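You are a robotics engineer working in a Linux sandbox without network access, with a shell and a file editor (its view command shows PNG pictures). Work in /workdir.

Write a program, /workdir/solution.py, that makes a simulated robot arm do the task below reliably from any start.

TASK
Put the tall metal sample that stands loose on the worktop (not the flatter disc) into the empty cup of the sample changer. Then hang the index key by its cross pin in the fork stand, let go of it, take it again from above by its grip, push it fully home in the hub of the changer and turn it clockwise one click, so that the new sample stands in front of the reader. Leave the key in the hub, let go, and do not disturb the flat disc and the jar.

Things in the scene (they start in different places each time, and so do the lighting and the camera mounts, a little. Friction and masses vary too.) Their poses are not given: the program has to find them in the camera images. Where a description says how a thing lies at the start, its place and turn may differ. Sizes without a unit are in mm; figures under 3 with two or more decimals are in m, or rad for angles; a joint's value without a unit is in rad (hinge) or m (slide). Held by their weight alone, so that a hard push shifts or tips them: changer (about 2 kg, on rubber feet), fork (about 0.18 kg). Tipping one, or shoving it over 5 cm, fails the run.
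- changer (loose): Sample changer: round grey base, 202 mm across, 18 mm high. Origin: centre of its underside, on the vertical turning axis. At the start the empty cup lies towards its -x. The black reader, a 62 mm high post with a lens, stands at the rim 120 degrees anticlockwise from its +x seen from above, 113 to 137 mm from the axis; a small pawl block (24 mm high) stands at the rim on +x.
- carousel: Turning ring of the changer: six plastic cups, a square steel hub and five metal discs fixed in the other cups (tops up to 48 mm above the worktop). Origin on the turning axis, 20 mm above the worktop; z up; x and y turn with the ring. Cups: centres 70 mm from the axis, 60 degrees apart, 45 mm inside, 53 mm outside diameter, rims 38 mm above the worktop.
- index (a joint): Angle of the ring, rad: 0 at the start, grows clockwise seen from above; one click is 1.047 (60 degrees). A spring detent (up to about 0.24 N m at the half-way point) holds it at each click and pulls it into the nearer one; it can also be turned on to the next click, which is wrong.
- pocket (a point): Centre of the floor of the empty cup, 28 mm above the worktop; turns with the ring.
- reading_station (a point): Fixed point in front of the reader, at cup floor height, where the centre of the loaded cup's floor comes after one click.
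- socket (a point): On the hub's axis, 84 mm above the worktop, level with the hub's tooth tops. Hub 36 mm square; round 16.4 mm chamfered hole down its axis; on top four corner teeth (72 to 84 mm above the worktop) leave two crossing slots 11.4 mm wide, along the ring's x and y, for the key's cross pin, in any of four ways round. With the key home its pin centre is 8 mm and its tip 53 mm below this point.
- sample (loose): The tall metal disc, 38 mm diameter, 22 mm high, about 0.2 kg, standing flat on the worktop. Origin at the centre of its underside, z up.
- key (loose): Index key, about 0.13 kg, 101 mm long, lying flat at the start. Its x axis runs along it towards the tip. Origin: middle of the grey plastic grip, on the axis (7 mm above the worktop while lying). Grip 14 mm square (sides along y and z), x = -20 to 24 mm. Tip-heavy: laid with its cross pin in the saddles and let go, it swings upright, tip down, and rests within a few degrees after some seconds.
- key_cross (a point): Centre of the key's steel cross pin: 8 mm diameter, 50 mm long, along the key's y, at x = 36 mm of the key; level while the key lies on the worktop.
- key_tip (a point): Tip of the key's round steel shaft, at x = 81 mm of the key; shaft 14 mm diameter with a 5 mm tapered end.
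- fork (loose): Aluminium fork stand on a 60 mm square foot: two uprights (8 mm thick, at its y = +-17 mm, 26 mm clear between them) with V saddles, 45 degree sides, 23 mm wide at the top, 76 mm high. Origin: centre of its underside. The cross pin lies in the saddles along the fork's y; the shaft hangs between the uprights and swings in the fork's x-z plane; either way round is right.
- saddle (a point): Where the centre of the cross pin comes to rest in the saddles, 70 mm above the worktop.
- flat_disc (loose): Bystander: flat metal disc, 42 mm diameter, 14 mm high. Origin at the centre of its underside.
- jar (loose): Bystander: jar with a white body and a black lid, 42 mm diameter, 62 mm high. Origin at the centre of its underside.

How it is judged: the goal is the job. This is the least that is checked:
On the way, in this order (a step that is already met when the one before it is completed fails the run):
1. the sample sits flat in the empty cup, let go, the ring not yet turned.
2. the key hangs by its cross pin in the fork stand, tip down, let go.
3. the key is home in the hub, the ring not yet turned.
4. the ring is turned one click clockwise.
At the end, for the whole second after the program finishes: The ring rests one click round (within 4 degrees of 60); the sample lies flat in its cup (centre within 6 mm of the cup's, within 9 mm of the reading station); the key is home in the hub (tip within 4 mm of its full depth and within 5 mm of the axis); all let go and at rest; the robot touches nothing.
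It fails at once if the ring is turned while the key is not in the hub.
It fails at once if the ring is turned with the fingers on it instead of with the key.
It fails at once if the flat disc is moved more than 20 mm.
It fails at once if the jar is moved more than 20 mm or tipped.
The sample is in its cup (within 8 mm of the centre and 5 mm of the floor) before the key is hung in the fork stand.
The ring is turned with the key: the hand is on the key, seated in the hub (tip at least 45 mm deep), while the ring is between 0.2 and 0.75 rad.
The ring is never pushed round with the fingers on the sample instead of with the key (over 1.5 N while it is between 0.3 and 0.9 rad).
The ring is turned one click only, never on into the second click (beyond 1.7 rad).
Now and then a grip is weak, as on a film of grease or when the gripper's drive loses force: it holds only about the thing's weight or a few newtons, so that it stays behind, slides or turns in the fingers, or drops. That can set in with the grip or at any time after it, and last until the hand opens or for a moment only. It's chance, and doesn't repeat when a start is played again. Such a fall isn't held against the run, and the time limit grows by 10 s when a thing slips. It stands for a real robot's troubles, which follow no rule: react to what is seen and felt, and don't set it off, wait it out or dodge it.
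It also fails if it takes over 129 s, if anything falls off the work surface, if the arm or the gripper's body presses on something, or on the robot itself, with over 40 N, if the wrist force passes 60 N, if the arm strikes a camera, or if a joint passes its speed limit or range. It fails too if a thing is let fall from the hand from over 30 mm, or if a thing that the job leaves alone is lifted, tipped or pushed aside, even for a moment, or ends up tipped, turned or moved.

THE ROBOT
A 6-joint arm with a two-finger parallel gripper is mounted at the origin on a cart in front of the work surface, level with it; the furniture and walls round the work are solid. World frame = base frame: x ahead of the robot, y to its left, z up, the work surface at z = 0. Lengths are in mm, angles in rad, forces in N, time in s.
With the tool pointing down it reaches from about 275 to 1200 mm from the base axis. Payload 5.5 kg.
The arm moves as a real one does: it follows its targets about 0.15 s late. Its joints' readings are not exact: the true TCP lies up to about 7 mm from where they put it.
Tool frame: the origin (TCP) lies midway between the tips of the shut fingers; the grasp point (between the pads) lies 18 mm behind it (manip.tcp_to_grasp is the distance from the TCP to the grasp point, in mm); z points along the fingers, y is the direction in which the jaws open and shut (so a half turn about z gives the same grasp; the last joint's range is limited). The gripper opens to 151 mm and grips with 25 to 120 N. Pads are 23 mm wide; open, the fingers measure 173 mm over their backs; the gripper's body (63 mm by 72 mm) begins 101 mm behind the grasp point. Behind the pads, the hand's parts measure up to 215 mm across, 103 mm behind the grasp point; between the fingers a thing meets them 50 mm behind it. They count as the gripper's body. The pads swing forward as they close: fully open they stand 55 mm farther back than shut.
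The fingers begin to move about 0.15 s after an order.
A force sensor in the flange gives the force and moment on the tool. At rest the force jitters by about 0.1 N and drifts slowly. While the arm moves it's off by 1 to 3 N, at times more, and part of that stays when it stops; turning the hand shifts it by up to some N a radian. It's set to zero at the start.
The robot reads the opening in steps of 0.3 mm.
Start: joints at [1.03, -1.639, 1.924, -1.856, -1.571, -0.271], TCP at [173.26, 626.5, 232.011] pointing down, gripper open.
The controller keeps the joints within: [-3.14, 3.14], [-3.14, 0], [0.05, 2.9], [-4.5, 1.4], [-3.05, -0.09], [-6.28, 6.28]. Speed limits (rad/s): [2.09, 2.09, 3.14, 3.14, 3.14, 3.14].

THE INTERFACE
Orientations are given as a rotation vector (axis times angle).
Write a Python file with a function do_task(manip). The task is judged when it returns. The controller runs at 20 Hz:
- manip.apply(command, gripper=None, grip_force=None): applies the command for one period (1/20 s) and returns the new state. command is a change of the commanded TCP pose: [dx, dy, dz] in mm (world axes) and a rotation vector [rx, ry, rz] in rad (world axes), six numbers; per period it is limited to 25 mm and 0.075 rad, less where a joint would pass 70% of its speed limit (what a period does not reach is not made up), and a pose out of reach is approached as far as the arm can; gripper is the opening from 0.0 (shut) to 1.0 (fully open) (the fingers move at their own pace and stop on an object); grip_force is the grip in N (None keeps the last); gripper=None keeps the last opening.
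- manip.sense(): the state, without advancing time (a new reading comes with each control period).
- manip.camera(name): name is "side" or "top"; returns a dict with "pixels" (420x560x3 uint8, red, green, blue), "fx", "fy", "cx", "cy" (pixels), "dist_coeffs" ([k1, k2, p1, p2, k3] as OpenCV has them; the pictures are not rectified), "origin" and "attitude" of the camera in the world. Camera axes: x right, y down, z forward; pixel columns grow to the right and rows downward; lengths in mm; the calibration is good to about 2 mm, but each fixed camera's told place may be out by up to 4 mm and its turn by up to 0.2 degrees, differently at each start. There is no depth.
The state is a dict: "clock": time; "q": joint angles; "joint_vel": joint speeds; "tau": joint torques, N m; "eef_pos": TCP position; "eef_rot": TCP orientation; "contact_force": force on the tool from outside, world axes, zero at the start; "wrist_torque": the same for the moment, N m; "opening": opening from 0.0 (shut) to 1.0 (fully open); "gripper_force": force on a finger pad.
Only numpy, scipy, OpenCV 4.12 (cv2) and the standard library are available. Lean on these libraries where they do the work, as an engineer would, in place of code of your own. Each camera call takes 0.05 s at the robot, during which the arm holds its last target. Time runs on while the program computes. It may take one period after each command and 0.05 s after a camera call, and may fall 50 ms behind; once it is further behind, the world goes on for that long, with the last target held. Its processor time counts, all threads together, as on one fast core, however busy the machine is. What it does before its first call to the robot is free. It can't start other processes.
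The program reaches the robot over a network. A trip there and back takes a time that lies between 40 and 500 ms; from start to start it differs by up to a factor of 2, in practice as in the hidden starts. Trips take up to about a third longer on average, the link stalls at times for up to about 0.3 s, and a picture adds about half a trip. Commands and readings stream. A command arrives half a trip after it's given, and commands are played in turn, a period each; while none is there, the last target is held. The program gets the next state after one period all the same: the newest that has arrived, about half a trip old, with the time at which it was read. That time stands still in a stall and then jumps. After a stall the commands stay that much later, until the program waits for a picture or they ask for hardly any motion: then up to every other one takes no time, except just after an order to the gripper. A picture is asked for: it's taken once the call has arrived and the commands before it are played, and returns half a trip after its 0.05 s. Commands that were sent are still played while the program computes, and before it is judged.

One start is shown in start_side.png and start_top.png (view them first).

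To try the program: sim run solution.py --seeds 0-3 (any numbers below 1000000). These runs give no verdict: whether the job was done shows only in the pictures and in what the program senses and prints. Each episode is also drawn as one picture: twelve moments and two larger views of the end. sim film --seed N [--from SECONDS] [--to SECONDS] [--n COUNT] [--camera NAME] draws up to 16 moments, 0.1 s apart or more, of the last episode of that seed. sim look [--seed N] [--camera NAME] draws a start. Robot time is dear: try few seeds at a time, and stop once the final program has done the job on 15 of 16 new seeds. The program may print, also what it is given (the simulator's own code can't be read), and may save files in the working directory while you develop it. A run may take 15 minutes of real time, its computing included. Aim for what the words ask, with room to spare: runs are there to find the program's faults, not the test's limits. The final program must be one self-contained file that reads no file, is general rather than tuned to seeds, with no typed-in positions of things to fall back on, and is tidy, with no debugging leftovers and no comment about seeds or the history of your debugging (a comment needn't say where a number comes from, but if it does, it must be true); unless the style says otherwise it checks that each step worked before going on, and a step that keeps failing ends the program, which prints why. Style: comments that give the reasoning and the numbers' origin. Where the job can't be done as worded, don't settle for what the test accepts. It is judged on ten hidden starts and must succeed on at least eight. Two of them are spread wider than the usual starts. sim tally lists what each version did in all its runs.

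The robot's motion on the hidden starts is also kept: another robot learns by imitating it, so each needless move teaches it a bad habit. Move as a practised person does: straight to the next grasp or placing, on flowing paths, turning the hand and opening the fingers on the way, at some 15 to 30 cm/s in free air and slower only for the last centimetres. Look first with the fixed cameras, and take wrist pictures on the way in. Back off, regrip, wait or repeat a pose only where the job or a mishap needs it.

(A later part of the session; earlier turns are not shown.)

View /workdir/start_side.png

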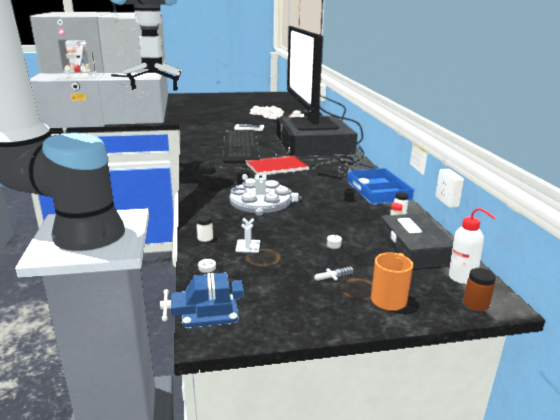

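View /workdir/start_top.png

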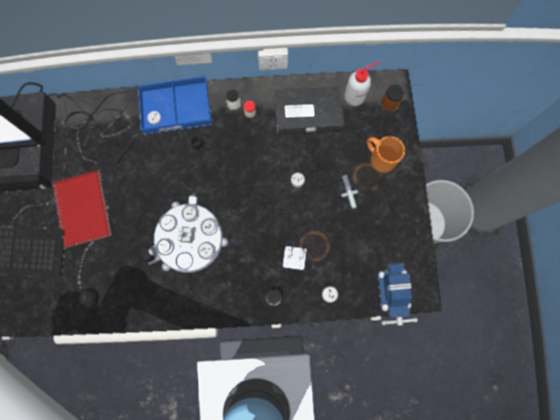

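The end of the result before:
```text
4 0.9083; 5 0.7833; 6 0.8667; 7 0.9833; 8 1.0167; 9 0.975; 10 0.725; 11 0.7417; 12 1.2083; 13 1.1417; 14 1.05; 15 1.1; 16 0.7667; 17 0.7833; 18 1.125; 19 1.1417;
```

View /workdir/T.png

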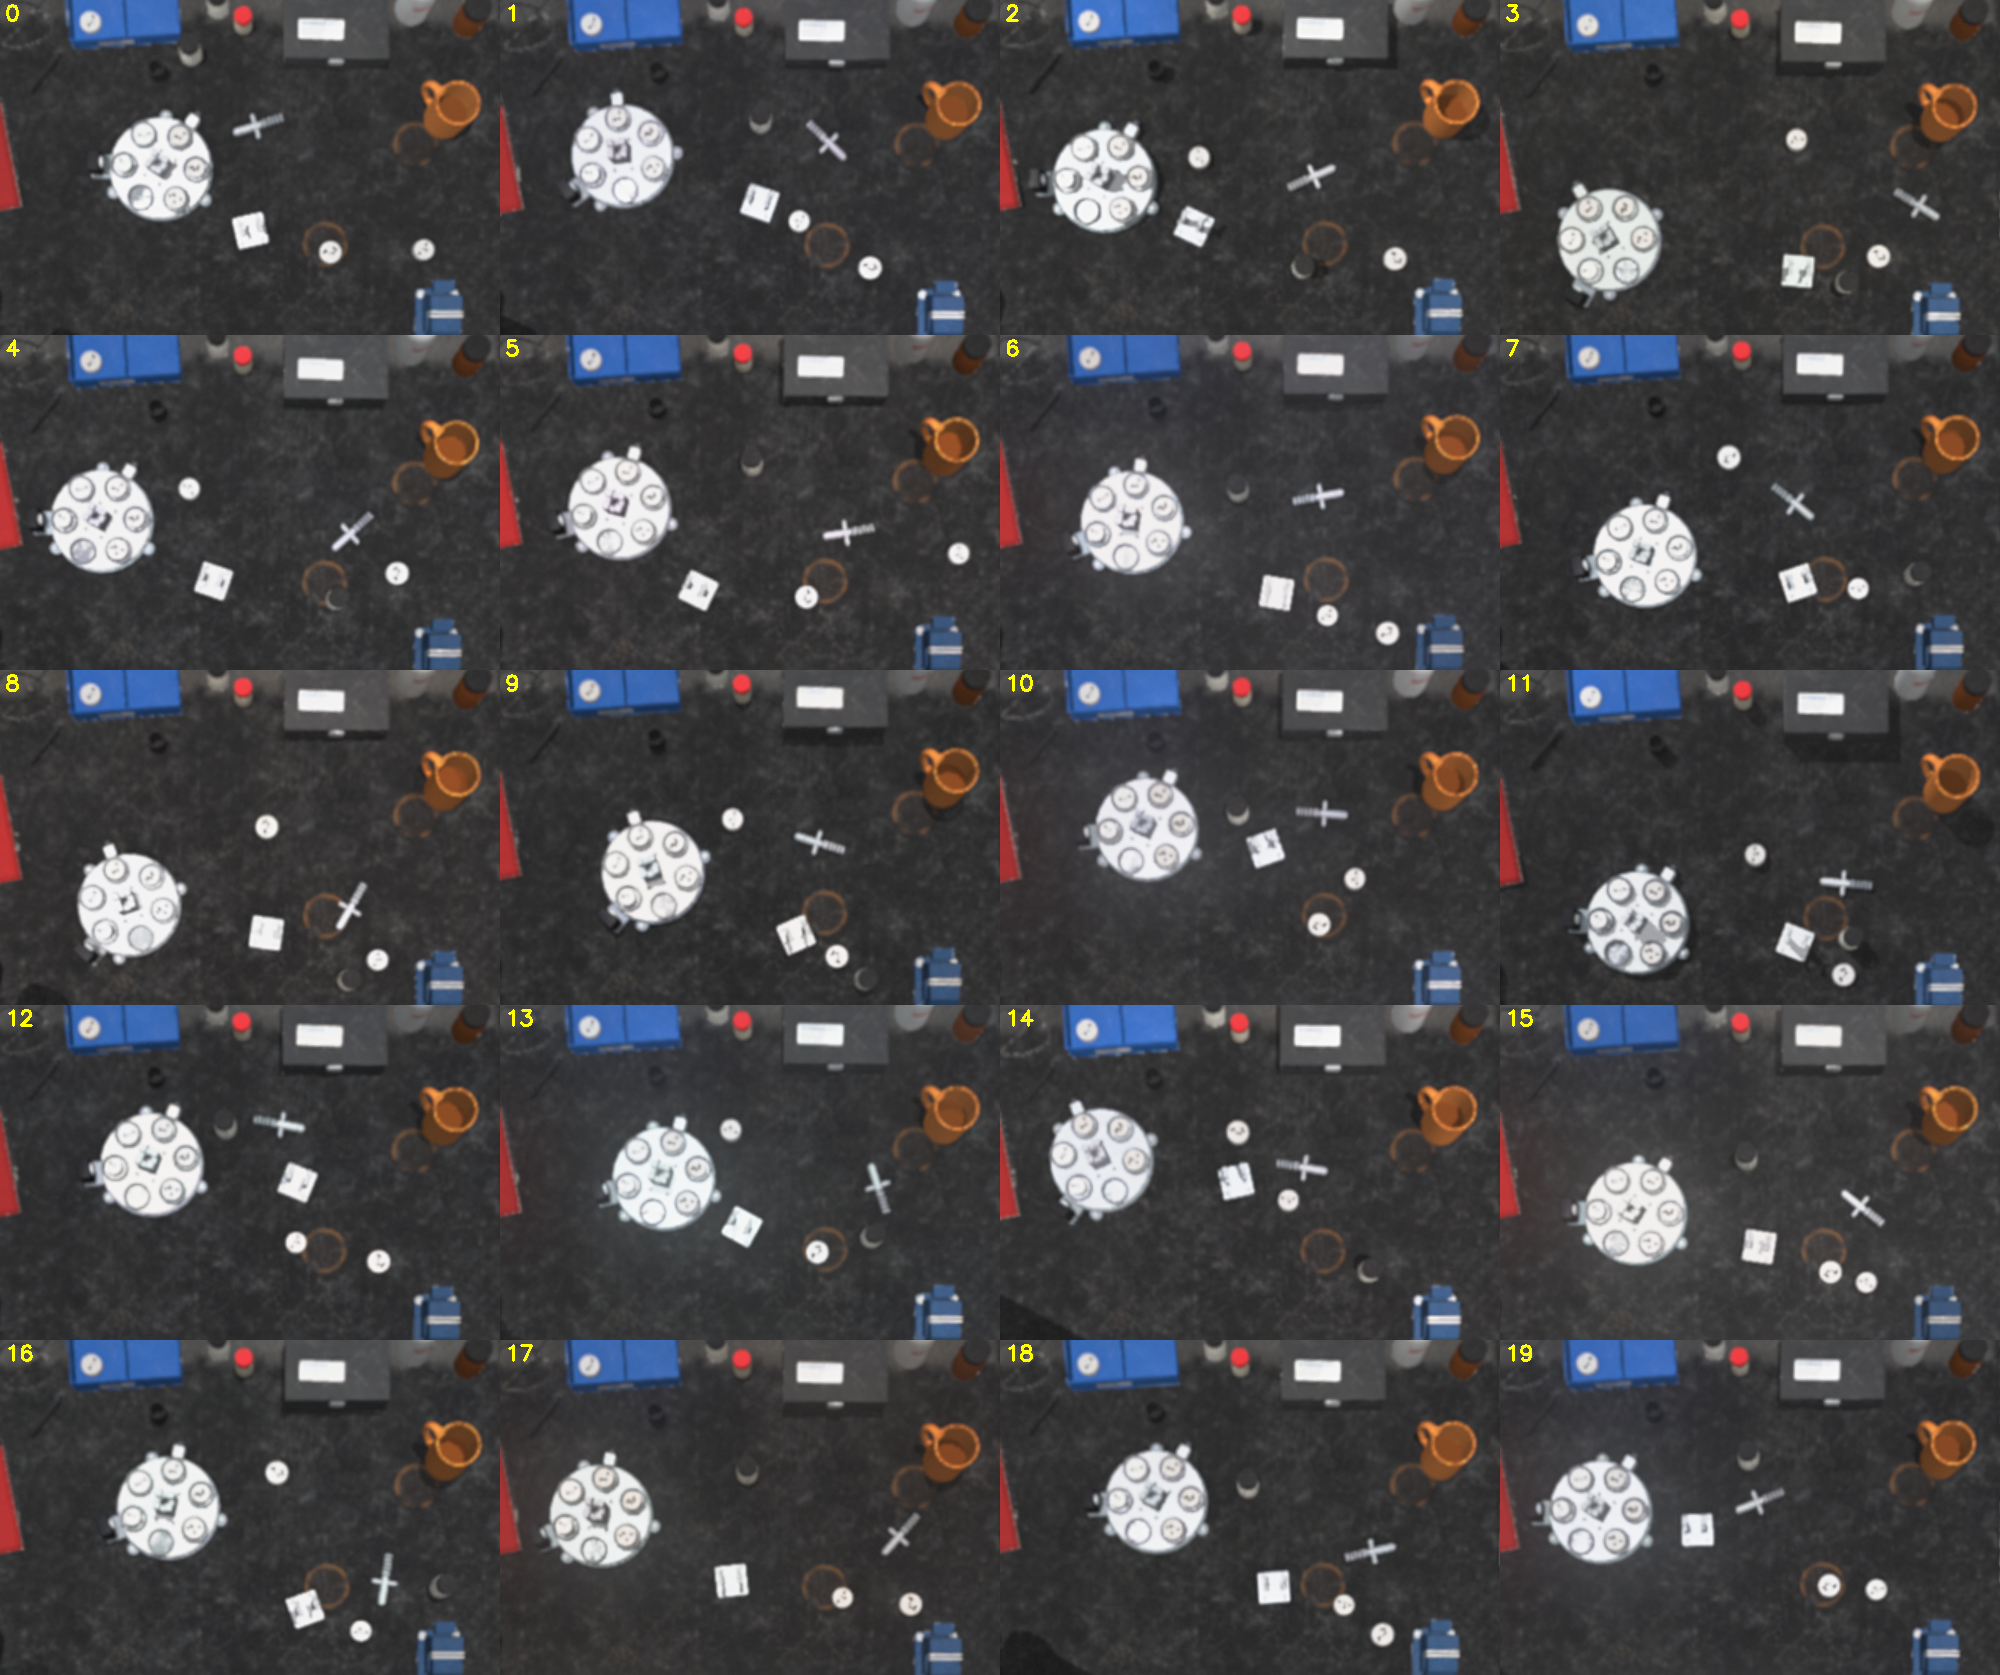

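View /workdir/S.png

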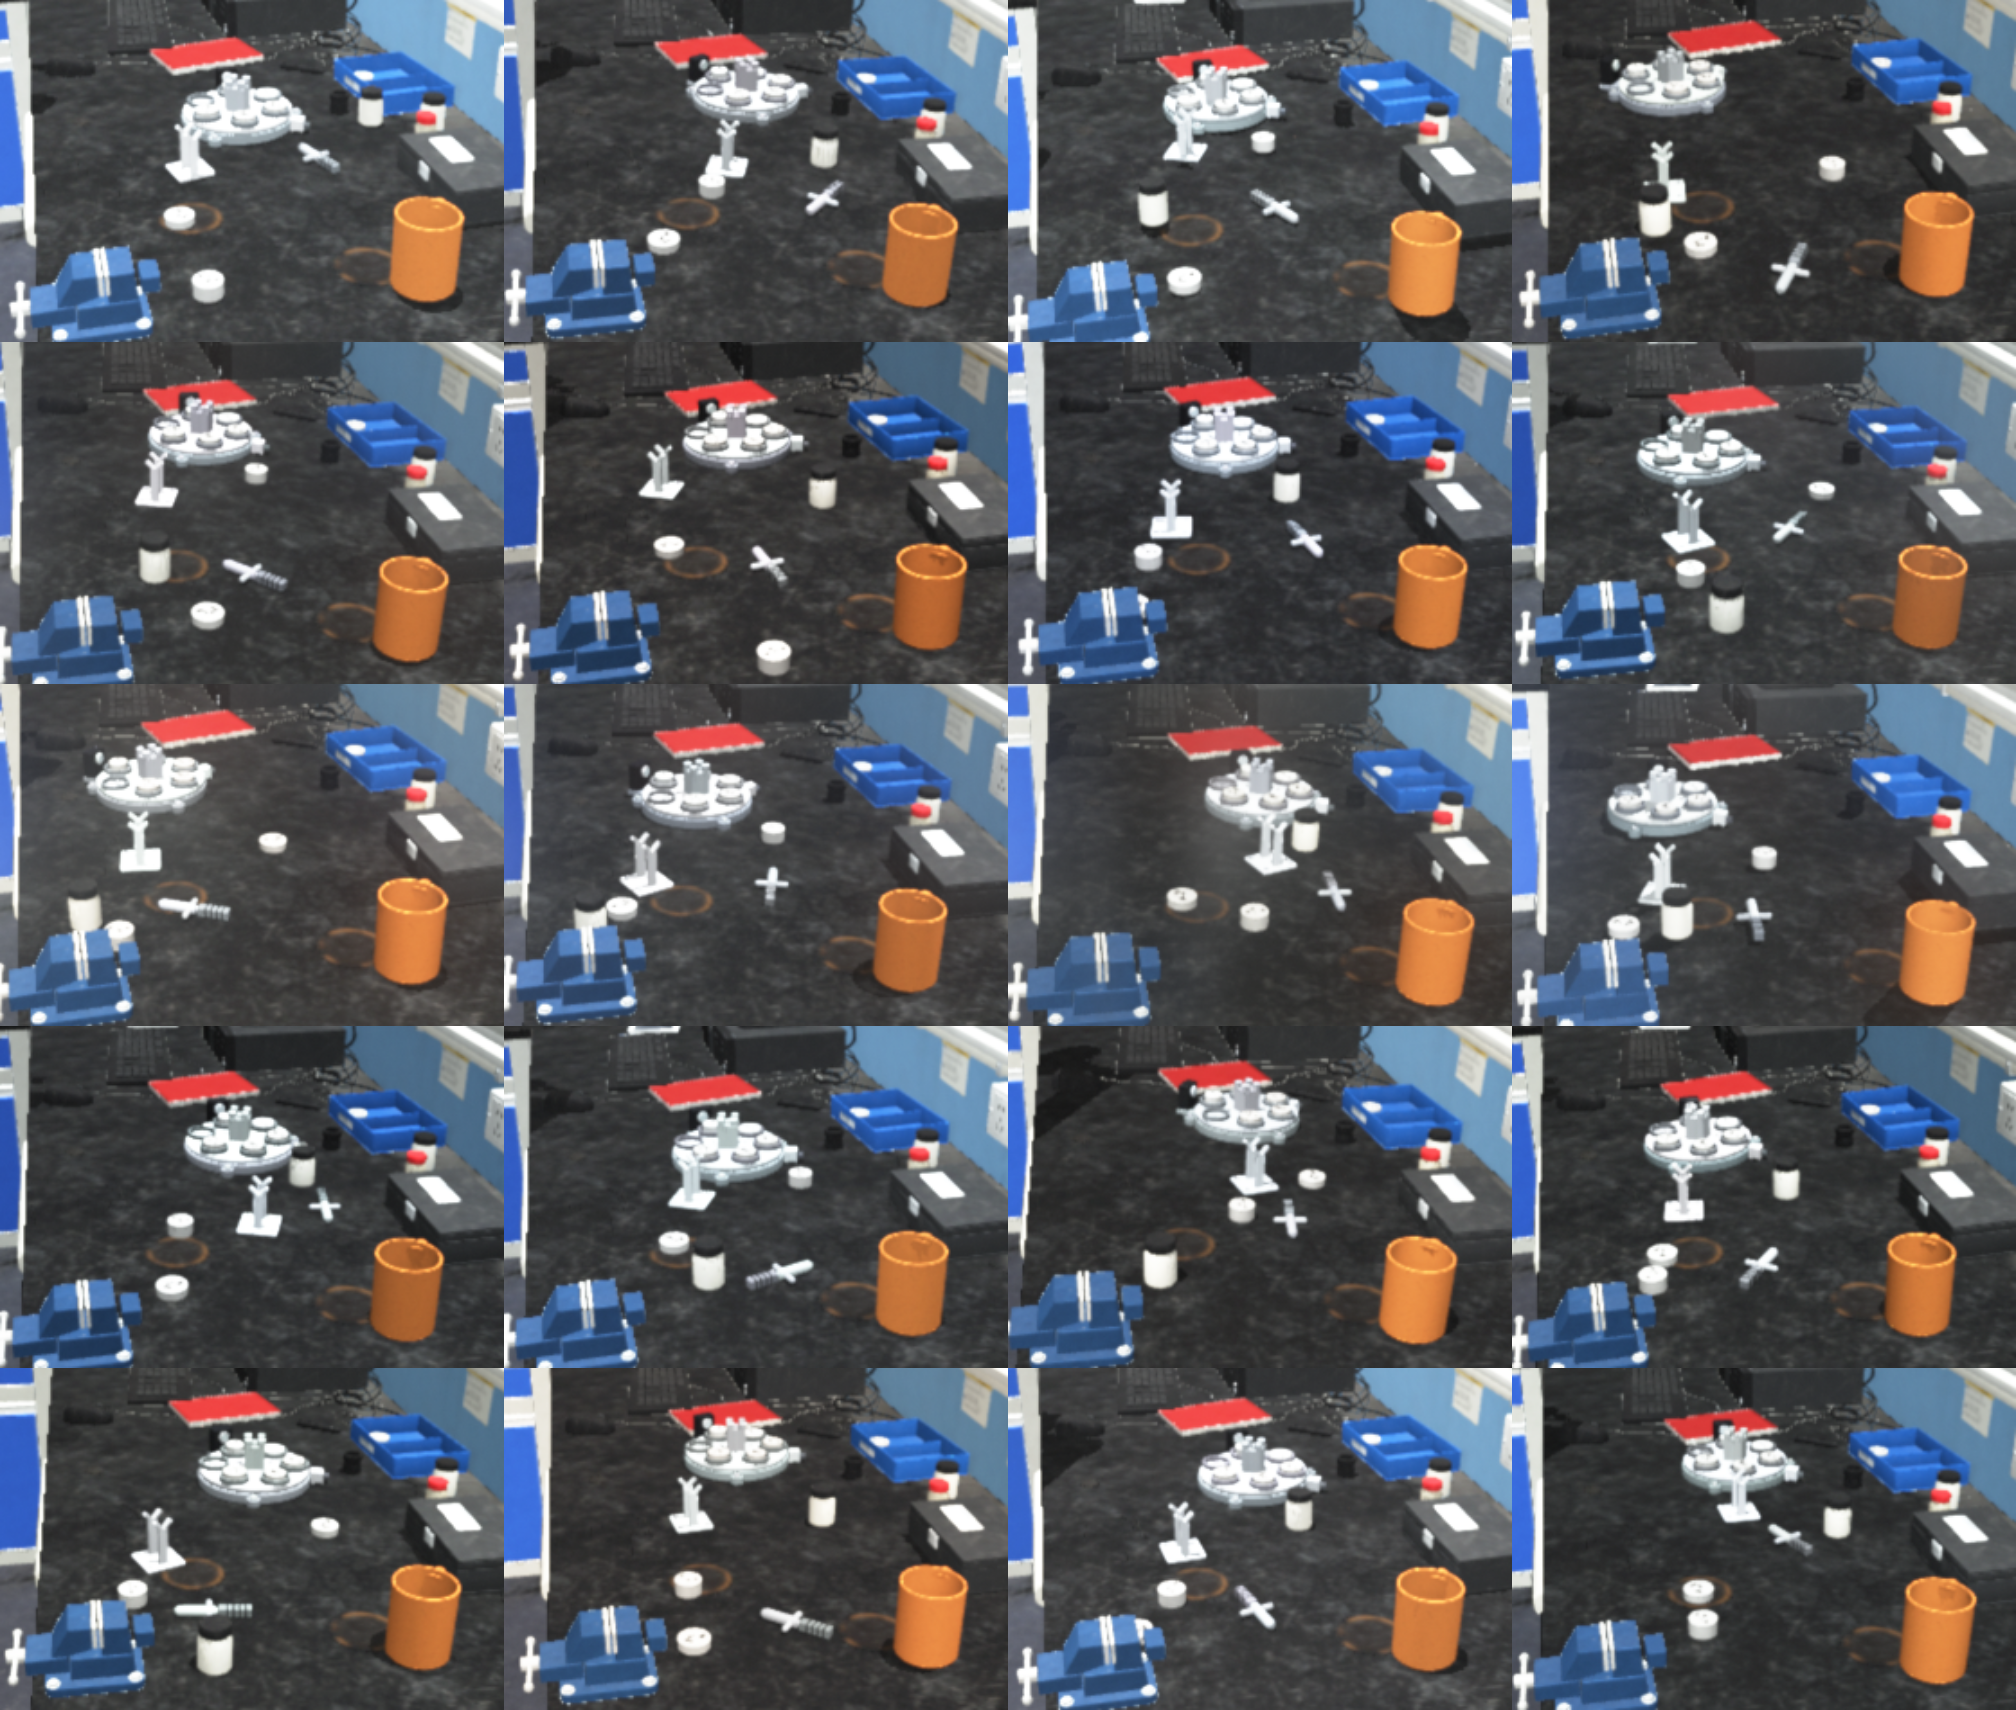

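```bash
cd /workdir; cat > lib.py <<'E'
import pickle,cv2,numpy as np
from scipy.spatial.transform import Rotation as R
np.set_printoptions(precision=2,suppress=True,linewidth=200)
def proj(c,P):
    P=R.from_rotvec(c['attitude']).inv().apply(np.reshape(P,(-1,3))-c['origin'])
    u=P[:,:2]/P[:,2:]; u*=1+c['dist_coeffs'][0]*(u**2).sum(1,keepdims=True)
    return u*[c['fx'],c['fy']]+[c['cx'],c['cy']]
def rect(c,p,yaw,z,h,s):
    a=np.arange(-h,h+1e-6,s); x,y=np.meshgrid(a,-a)
    P=R.from_euler('z',yaw).apply(np.stack([x,y,0*x+z],-1).reshape(-1,3))+[p[0],p[1],0]
    return cv2.remap(c['pixels'],proj(c,P).reshape(*x.shape,2).astype('f4'),None,cv2.INTER_CUBIC)
def load(i):
    d=pickle.load(open(f'd/s{i}.pkl','rb')); return d['top'][0],d['side'][0]
E
cat > a1.py <<'E'
from lib import *
A=[];B=[]
for i in range(20):
    t,s=load(i)
    g=rect(t,(600,0),0,22,500,2).min(2)
    m=cv2.morphologyEx((g>120).astype('u1'),cv2.MORPH_CLOSE,np.ones((7,7)))
    cs,_=cv2.findContours(m,0,1); c=max([c for c in cs if cv2.contourArea(c)<11000],key=cv2.contourArea)
    m[:]=0; cv2.drawContours(m,[c],0,1,-1); dt=cv2.distanceTransform(m,2,0); r,cc=np.unravel_index(dt.argmax(),dt.shape)
    p=np.array([100+2*cc,500-2*r.astype(float)])
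    a=np.radians(np.arange(-60,60,.25)); gg=t['pixels'].min(2).astype('f4')
    def smp(P): return cv2.remap(gg,proj(t,P).reshape(1,-1,2).astype('f4'),None,1)[0]
    v=smp(np.c_[p[0]+118*np.cos(a),p[1]+118*np.sin(a),0*a+24]); v=cv2.blur(v[None],(30,1))[0]; y=a[v.argmax()]
    print(i,p,np.degrees(y),g[m>0].max(), np.median(g))
    A.append(rect(t,p,y,24,150,.5))
cv2.imwrite('T.png',np.vstack([np.hstack([np.mean(A,0).astype('u1'),A[0],A[3]]),np.hstack(A[8:11])])[:,:,::-1])
t,s=load(7);t2,s2=load(3)
f=lambda im:cv2.resize(im[:,:,::-1],None,fx=9,fy=9,interpolation=cv2.INTER_CUBIC)
cv2.imwrite('S.png',np.hstack([f(s['pixels'][160:280,215:315]),f(s2['pixels'][150:270,200:300])]))
print(t['pixels'][150:260:10,150:400:10].min(2))
E
python3 a1.py
```

View /workdir/T.png

View /workdir/S.png

```text
0 [608. 128.] -34.0 252 56.0
1 [632. 202.] 5.0 252 56.0
2 [588. 238.] -29.000000000000004 254 57.0
3 [468. 228.] 30.750000000000004 242 55.0
4 [574. 242.] -28.75 248 58.0
5 [598. 208.] -15.25 249 57.0
6 [572. 182.] -8.25 245 61.0
7 [506. 158.] -18.75 249 55.0
8 [476. 188.] 19.75 250 57.0
9 [546. 142.] 19.5 247 54.0
10 [626. 154.] -24.25 244 59.0
11 [446. 176.] -34.5 242 53.0
12 [626. 144.] -22.0 249 55.0
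13 [598. 120.] -16.25 249 59.0
14 [634. 244.] 24.25 244 58.0
15 [530. 176.] -31.5 244 63.0
16 [614. 110.] -10.0 248 56.0
17 [596. 246.] -10.0 244 56.0
18 [622. 136.] -29.000000000000004 247 55.0
19 [602. 244.] -29.75 244 59.0
[[ 64  51  50  51  47  45  51  44  46  40  44  53  64  60  52  64  53  44  49  55  48  44  39  41  37]
 [ 50  55  49  47  46  47  45  51  49 230 234  45  51  49  54  51  49  40  47  51  49  58  53  31  37]
 [ 46  46  49  55  50  48  51  50  42  47  45  47  55  54  57  54  46  49  50  55  50  54  52  45  49]
 [ 46  46  42  48  53  48  50  48  45  51  42  55  47 120  59  59  46  44  43  60  57  53  48  45  50]
 [ 45  45  50 204  71 245  50  43  43  57  47  44  47  54 214  49  49  53  54  47  48  66  47  51  45]
 [ 48  55 228 242 235 173 154  58  59  62  48  52  46  49  50  88  52  58  44  48  53  49  45  51  44]
 [ 50 240 243 243 201 241 228  50  57  48  46  44  47  51  57  50  60  53  46  48  46  42  50  48  51]
 [ 48 230 242 179 158 221 186 148  50  54  47  58  52  49  44  53  52  51  49  46  49  42  46  54  49]
 [169 239 164 211 146 242 238 166  61  51  44  40  44  44  47  79  57  59  50  48  48  46  73  58  44]
 [171 240 243 162 243 212 205 189  49  58  43  48  42 191 243 204  59  59 172  47  55  62 106  50  50]
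 [ 45 162 185 228 242 168 144  43  41  67  47  42  48  41 242 239  53  64 241 113  50  60  55  52  46]]
```

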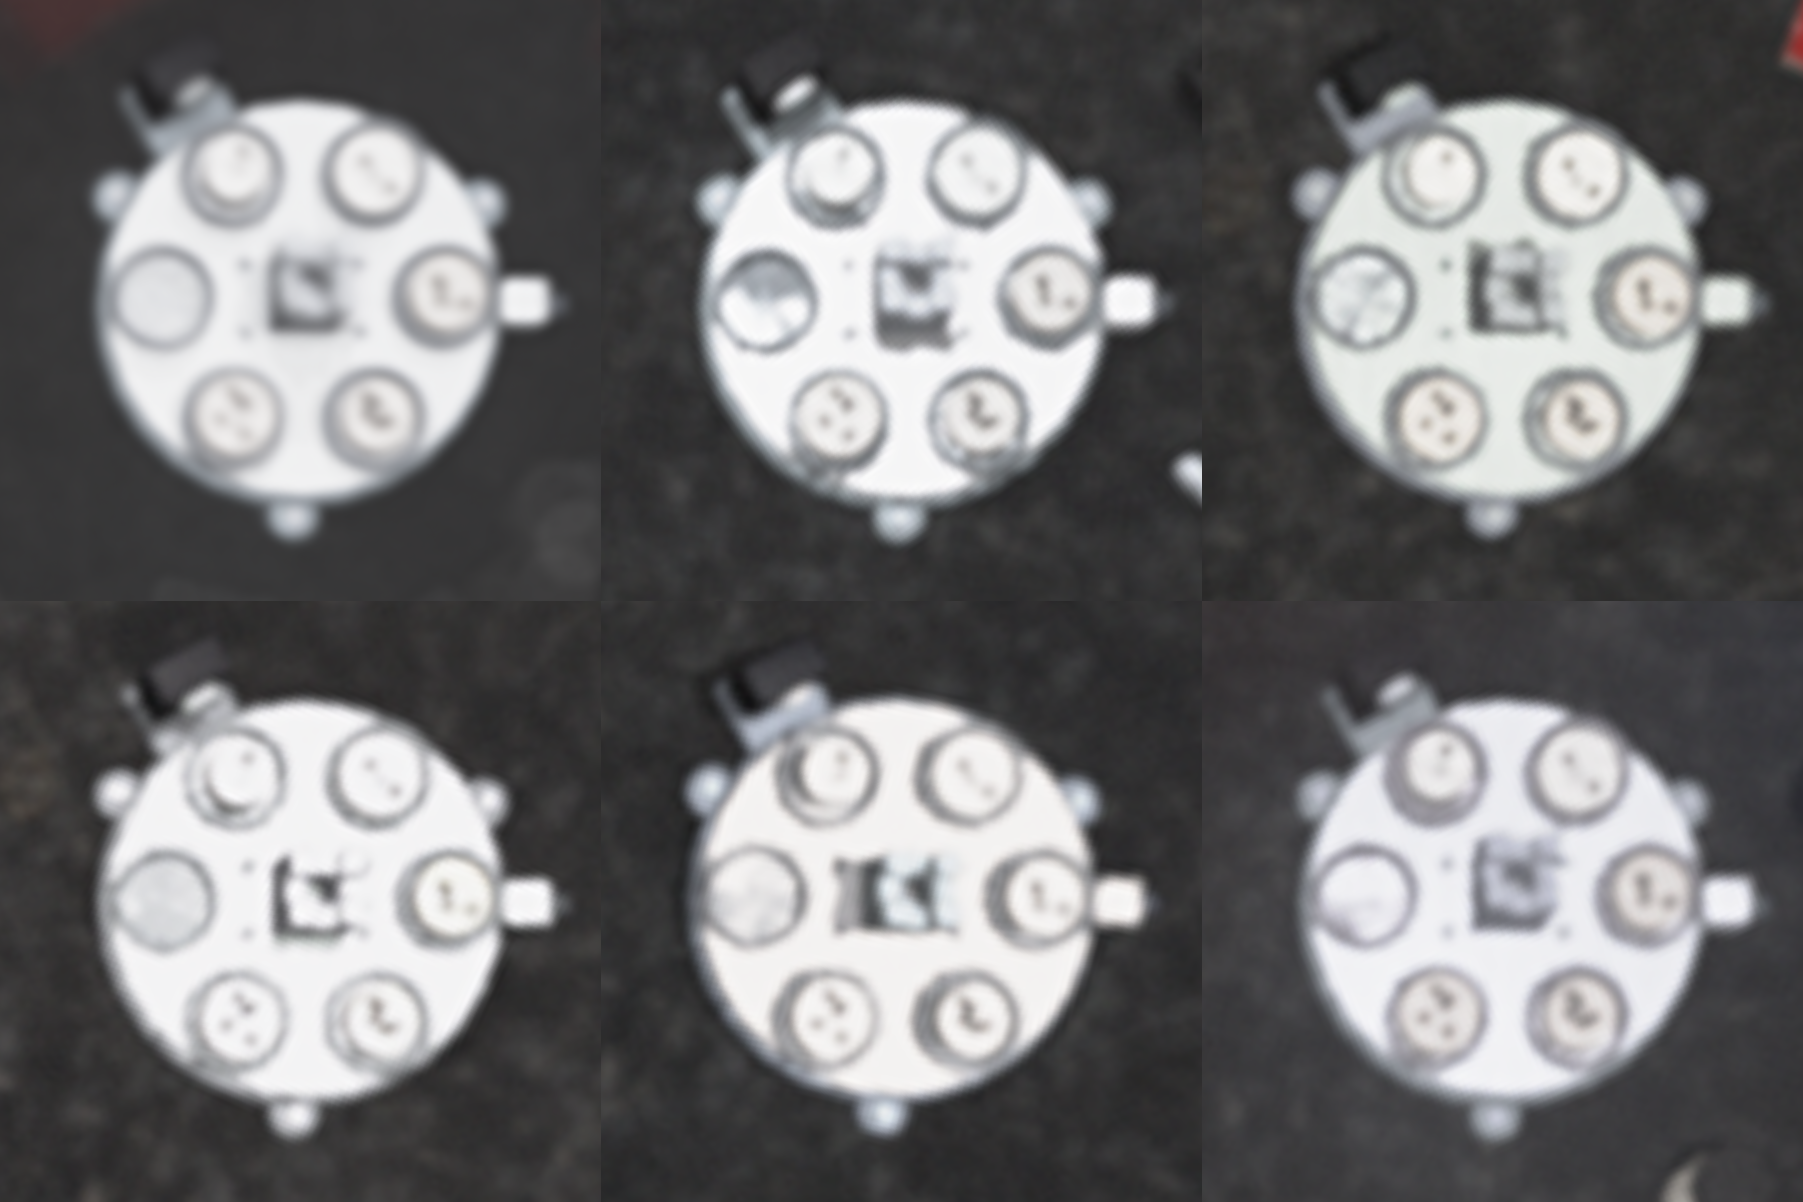

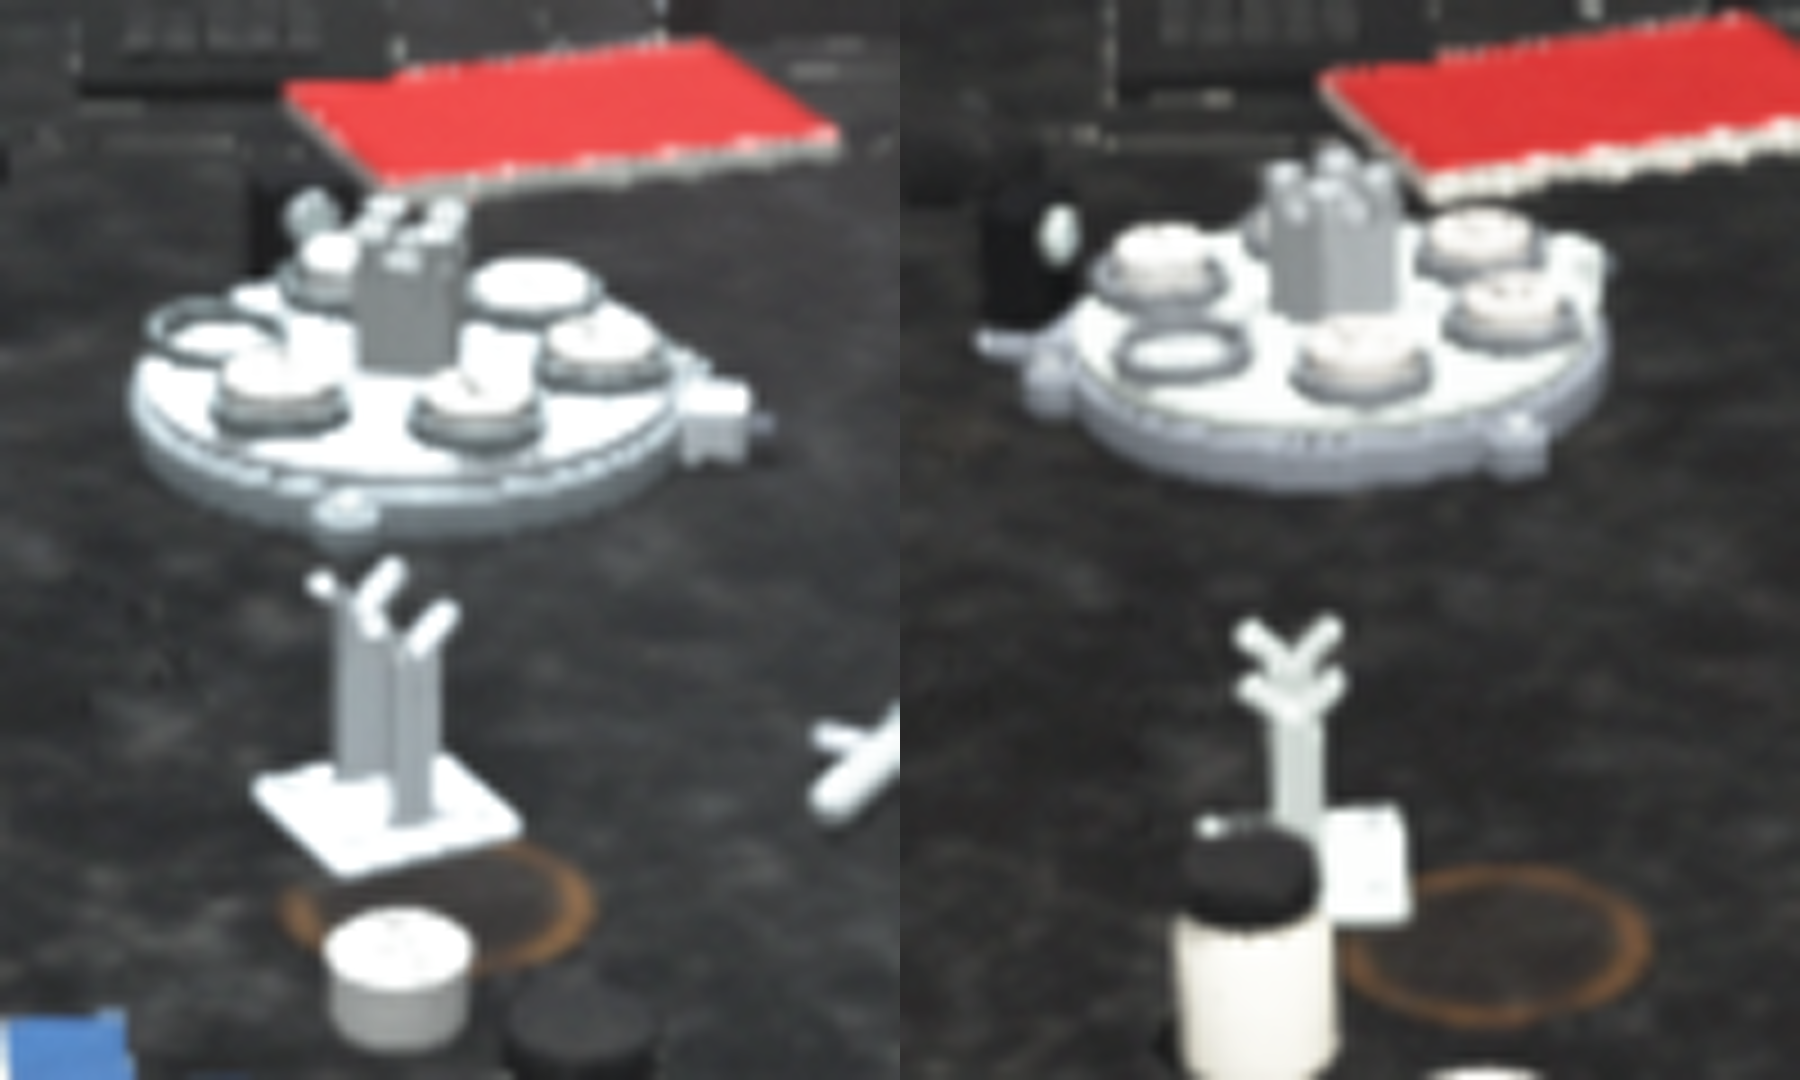

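```bash
cd /workdir; cat > ex2.py <<'E'
import pickle,time,os,numpy as np
from scipy.spatial.transform import Rotation as R
def down(y): return R.from_euler('z',y)*R.from_euler('x',np.pi)
def do_task(m):
    s=m.sense(); pics=[];touch=[]
    st={'p':s['eef_pos'].copy(),'r':R.from_rotvec(s['eef_rot'])}
    def step(d,g=None):
        s=m.apply(d,gripper=g); st['p']=st['p']+d[:3]; return s
    def go(p,y,g=None,v=280):
        d=np.array(p)-st['p']; dr=(down(y)*st['r'].inv()).as_rotvec(); st['r']=down(y)
        n=int(max(np.linalg.norm(d)/v,np.linalg.norm(dr)/.8,.5)*20)+1
        u=np.linspace(0,1,n+1); u=3*u*u-2*u**3
        for k in np.diff(u): step(np.r_[d*k,dr*k],g)
    def wait(n,g=None):
        for _ in range(n): s=step(np.zeros(6),g)
        return s
    def pic(n=8):
        wait(n); a=m.camera('top');b=m.camera('side'); pics.append(dict(top=a,side=b,s=m.sense()))
    def tch(x,y,yaw):
        go([x,y,130],yaw,0);go([x,y,7],yaw,0);pic()
        f0=wait(2)['contact_force']
        for i in range(300):
            s=step(np.array([0,0,-.05,0,0,0]))
            if s['contact_force'][2]-f0[2]>2: break
        touch.append(s); print(s['eef_pos'],s['contact_force'][2]-f0[2]); go([x,y,130],yaw,.35)
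    pic(0); r=np.random.default_rng(int(pics[0]['top']['origin'][0]*1000))
    tch(400,50,r.uniform(0,1.5))
    for p in ([520,200,130],[620,100,150],[550,-100,120],[480,-300,125]):
        go(p,r.uniform(-.5,1.8),r.uniform(.1,.4));pic()
    tch(760,-260,r.uniform(0,1.5))
    pickle.dump(dict(touch=touch,pics=pics),open('/workdir/d/c_%d.pkl'%(pics[0]['top']['origin'][0]*1000),'wb'))
E
sim run ex2.py --seeds 10,12,13,14,19
cat > a2.py <<'E'
from lib import *
import glob
def fk(q):
    T=np.diag([-1.,-1,1,1]);o=[]
    for t,d,a,al in zip(q,[180.7,0,0,174.15,119.85,116.55],[0,-612.7,-571.55,0,0,0],np.array([1,0,0,1,-1,0])*np.pi/2):
        c,s,ca,sa=np.cos(t),np.sin(t),np.cos(al),np.sin(al)
        T=T@np.array([[c,-s*ca,s*sa,a*c],[s,c*ca,-c*sa,a*s],[0,sa,ca,d],[0,0,0,1]]);o.append(T)
    return o
I=[]
for f in sorted(glob.glob('d/c_*'))[:2]:
  for p in pickle.load(open(f,'rb'))['pics'][1:]:
    s=p['s'];T=fk(s['q'])[-1]; print(T[:3,:3].T@(s['eef_pos']-T[:3,3]),R.from_matrix(T[:3,:3].T@R.from_rotvec(s['eef_rot']).as_matrix()).as_rotvec(),s['contact_force'],s['wrist_torque'])
    c=p['side'];v=s['eef_pos']-c['origin'];v[2]=0;v/=np.linalg.norm(v);l=np.array([v[1],-v[0],0])
    a,z=np.meshgrid(np.arange(-82,82,.5),np.arange(480,-20,-.5))
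    P=s['eef_pos']+a[...,None]*l+z[...,None]*[0,0,1]
    im=cv2.remap(c['pixels'],proj(c,P).reshape(*a.shape,2).astype('f4'),None,2)[:,:,::-1].copy()
    for k in range(0,480,50): cv2.putText(im,'-%d'%k,(0,2*(480-k)+4),0,.5,(0,0,255),1)
    I.append(im)
cv2.imwrite('S.png',np.vstack([np.hstack(I[:6]),np.hstack(I[6:])]))
E
python3 a2.py
```

View /workdir/S.png

```text
seed 10: stopped at 0.00 s: the program stopped with an error, or used up its computing time (0.0 s)
  peaks (forces smoothed over 0.04 s; joint_speed as a share of its limit): {'wrist_N': 0.0, 'joint_speed': 0.0}
  printed:
    Traceback (most recent call last):
      File "/workdir/ex2.py", line 26, in do_task
        pic(0); r=np.random.default_rng(int(pics[0]['top']['origin'][0]*1000))
        ~~~^^^
      File "/workdir/ex2.py", line 18, in pic
        wait(n); a=m.camera('top');b=m.camera('side'); pics.append(dict(top=a,side=b,s=m.sense()))
        ~~~~^^^
      File "/workdir/ex2.py", line 16, in wait
        return s
               ^
    UnboundLocalError: cannot access local variable 's' where it is not associated with a value
seed 12: stopped at 0.00 s: the program stopped with an error, or used up its computing time (0.0 s)
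  peaks (forces smoothed over 0.04 s; joint_speed as a share of its limit): {'wrist_N': 0.0, 'joint_speed': 0.0}
  printed:
    Traceback (most recent call last):
      File "/workdir/ex2.py", line 26, in do_task
        pic(0); r=np.random.default_rng(int(pics[0]['top']['origin'][0]*1000))
        ~~~^^^
      File "/workdir/ex2.py", line 18, in pic
        wait(n); a=m.camera('top');b=m.camera('side'); pics.append(dict(top=a,side=b,s=m.sense()))
        ~~~~^^^
      File "/workdir/ex2.py", line 16, in wait
        return s
               ^
    UnboundLocalError: cannot access local variable 's' where it is not associated with a value
seed 13: stopped at 0.00 s: the program stopped with an error, or used up its computing time (0.0 s)
  peaks (forces smoothed over 0.04 s; joint_speed as a share of its limit): {'wrist_N': 0.0, 'joint_speed': 0.0}
  printed:
    Traceback (most recent call last):
      File "/workdir/ex2.py", line 26, in do_task
        pic(0); r=np.random.default_rng(int(pics[0]['top']['origin'][0]*1000))
        ~~~^^^
      File "/workdir/ex2.py", line 18, in pic
        wait(n); a=m.camera('top');b=m.camera('side'); pics.append(dict(top=a,side=b,s=m.sense()))
        ~~~~^^^
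      File "/workdir/ex2.py", line 16, in wait
        return s
               ^
    UnboundLocalError: cannot access local variable 's' where it is not associated with a value
seed 14: stopped at 0.00 s: the program stopped with an error, or used up its computing time (0.0 s)
  peaks (forces smoothed over 0.04 s; joint_speed as a share of its limit): {'wrist_N': 0.0, 'joint_speed': 0.0}
  printed:
    Traceback (most recent call last):
      File "/workdir/ex2.py", line 26, in do_task
        pic(0); r=np.random.default_rng(int(pics[0]['top']['origin'][0]*1000))
        ~~~^^^
      File "/workdir/ex2.py", line 18, in pic
        wait(n); a=m.camera('top');b=m.camera('side'); pics.append(dict(top=a,side=b,s=m.sense()))
        ~~~~^^^
      File "/workdir/ex2.py", line 16, in wait
        return s
               ^
    UnboundLocalError: cannot access local variable 's' where it is not associated with a value
seed 19: stopped at 0.00 s: the program stopped with an error, or used up its computing time (0.0 s)
  peaks (forces smoothed over 0.04 s; joint_speed as a share of its limit): {'wrist_N': 0.0, 'joint_speed': 0.0}
  printed:
    Traceback (most recent call last):
      File "/workdir/ex2.py", line 26, in do_task
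        pic(0); r=np.random.default_rng(int(pics[0]['top']['origin'][0]*1000))
        ~~~^^^
      File "/workdir/ex2.py", line 18, in pic
        wait(n); a=m.camera('top');b=m.camera('side'); pics.append(dict(top=a,side=b,s=m.sense()))
        ~~~~^^^
      File "/workdir/ex2.py", line 16, in wait
        return s
               ^
    UnboundLocalError: cannot access local variable 's' where it is not associated with a value
5 run
Traceback (most recent call last):
  File "/workdir/a2.py", line 19, in <module>
    cv2.imwrite('S.png',np.vstack([np.hstack(I[:6]),np.hstack(I[6:])]))
                                   ~~~~~~~~~^^^^^^^
ValueError: need at least one array to concatenate
```

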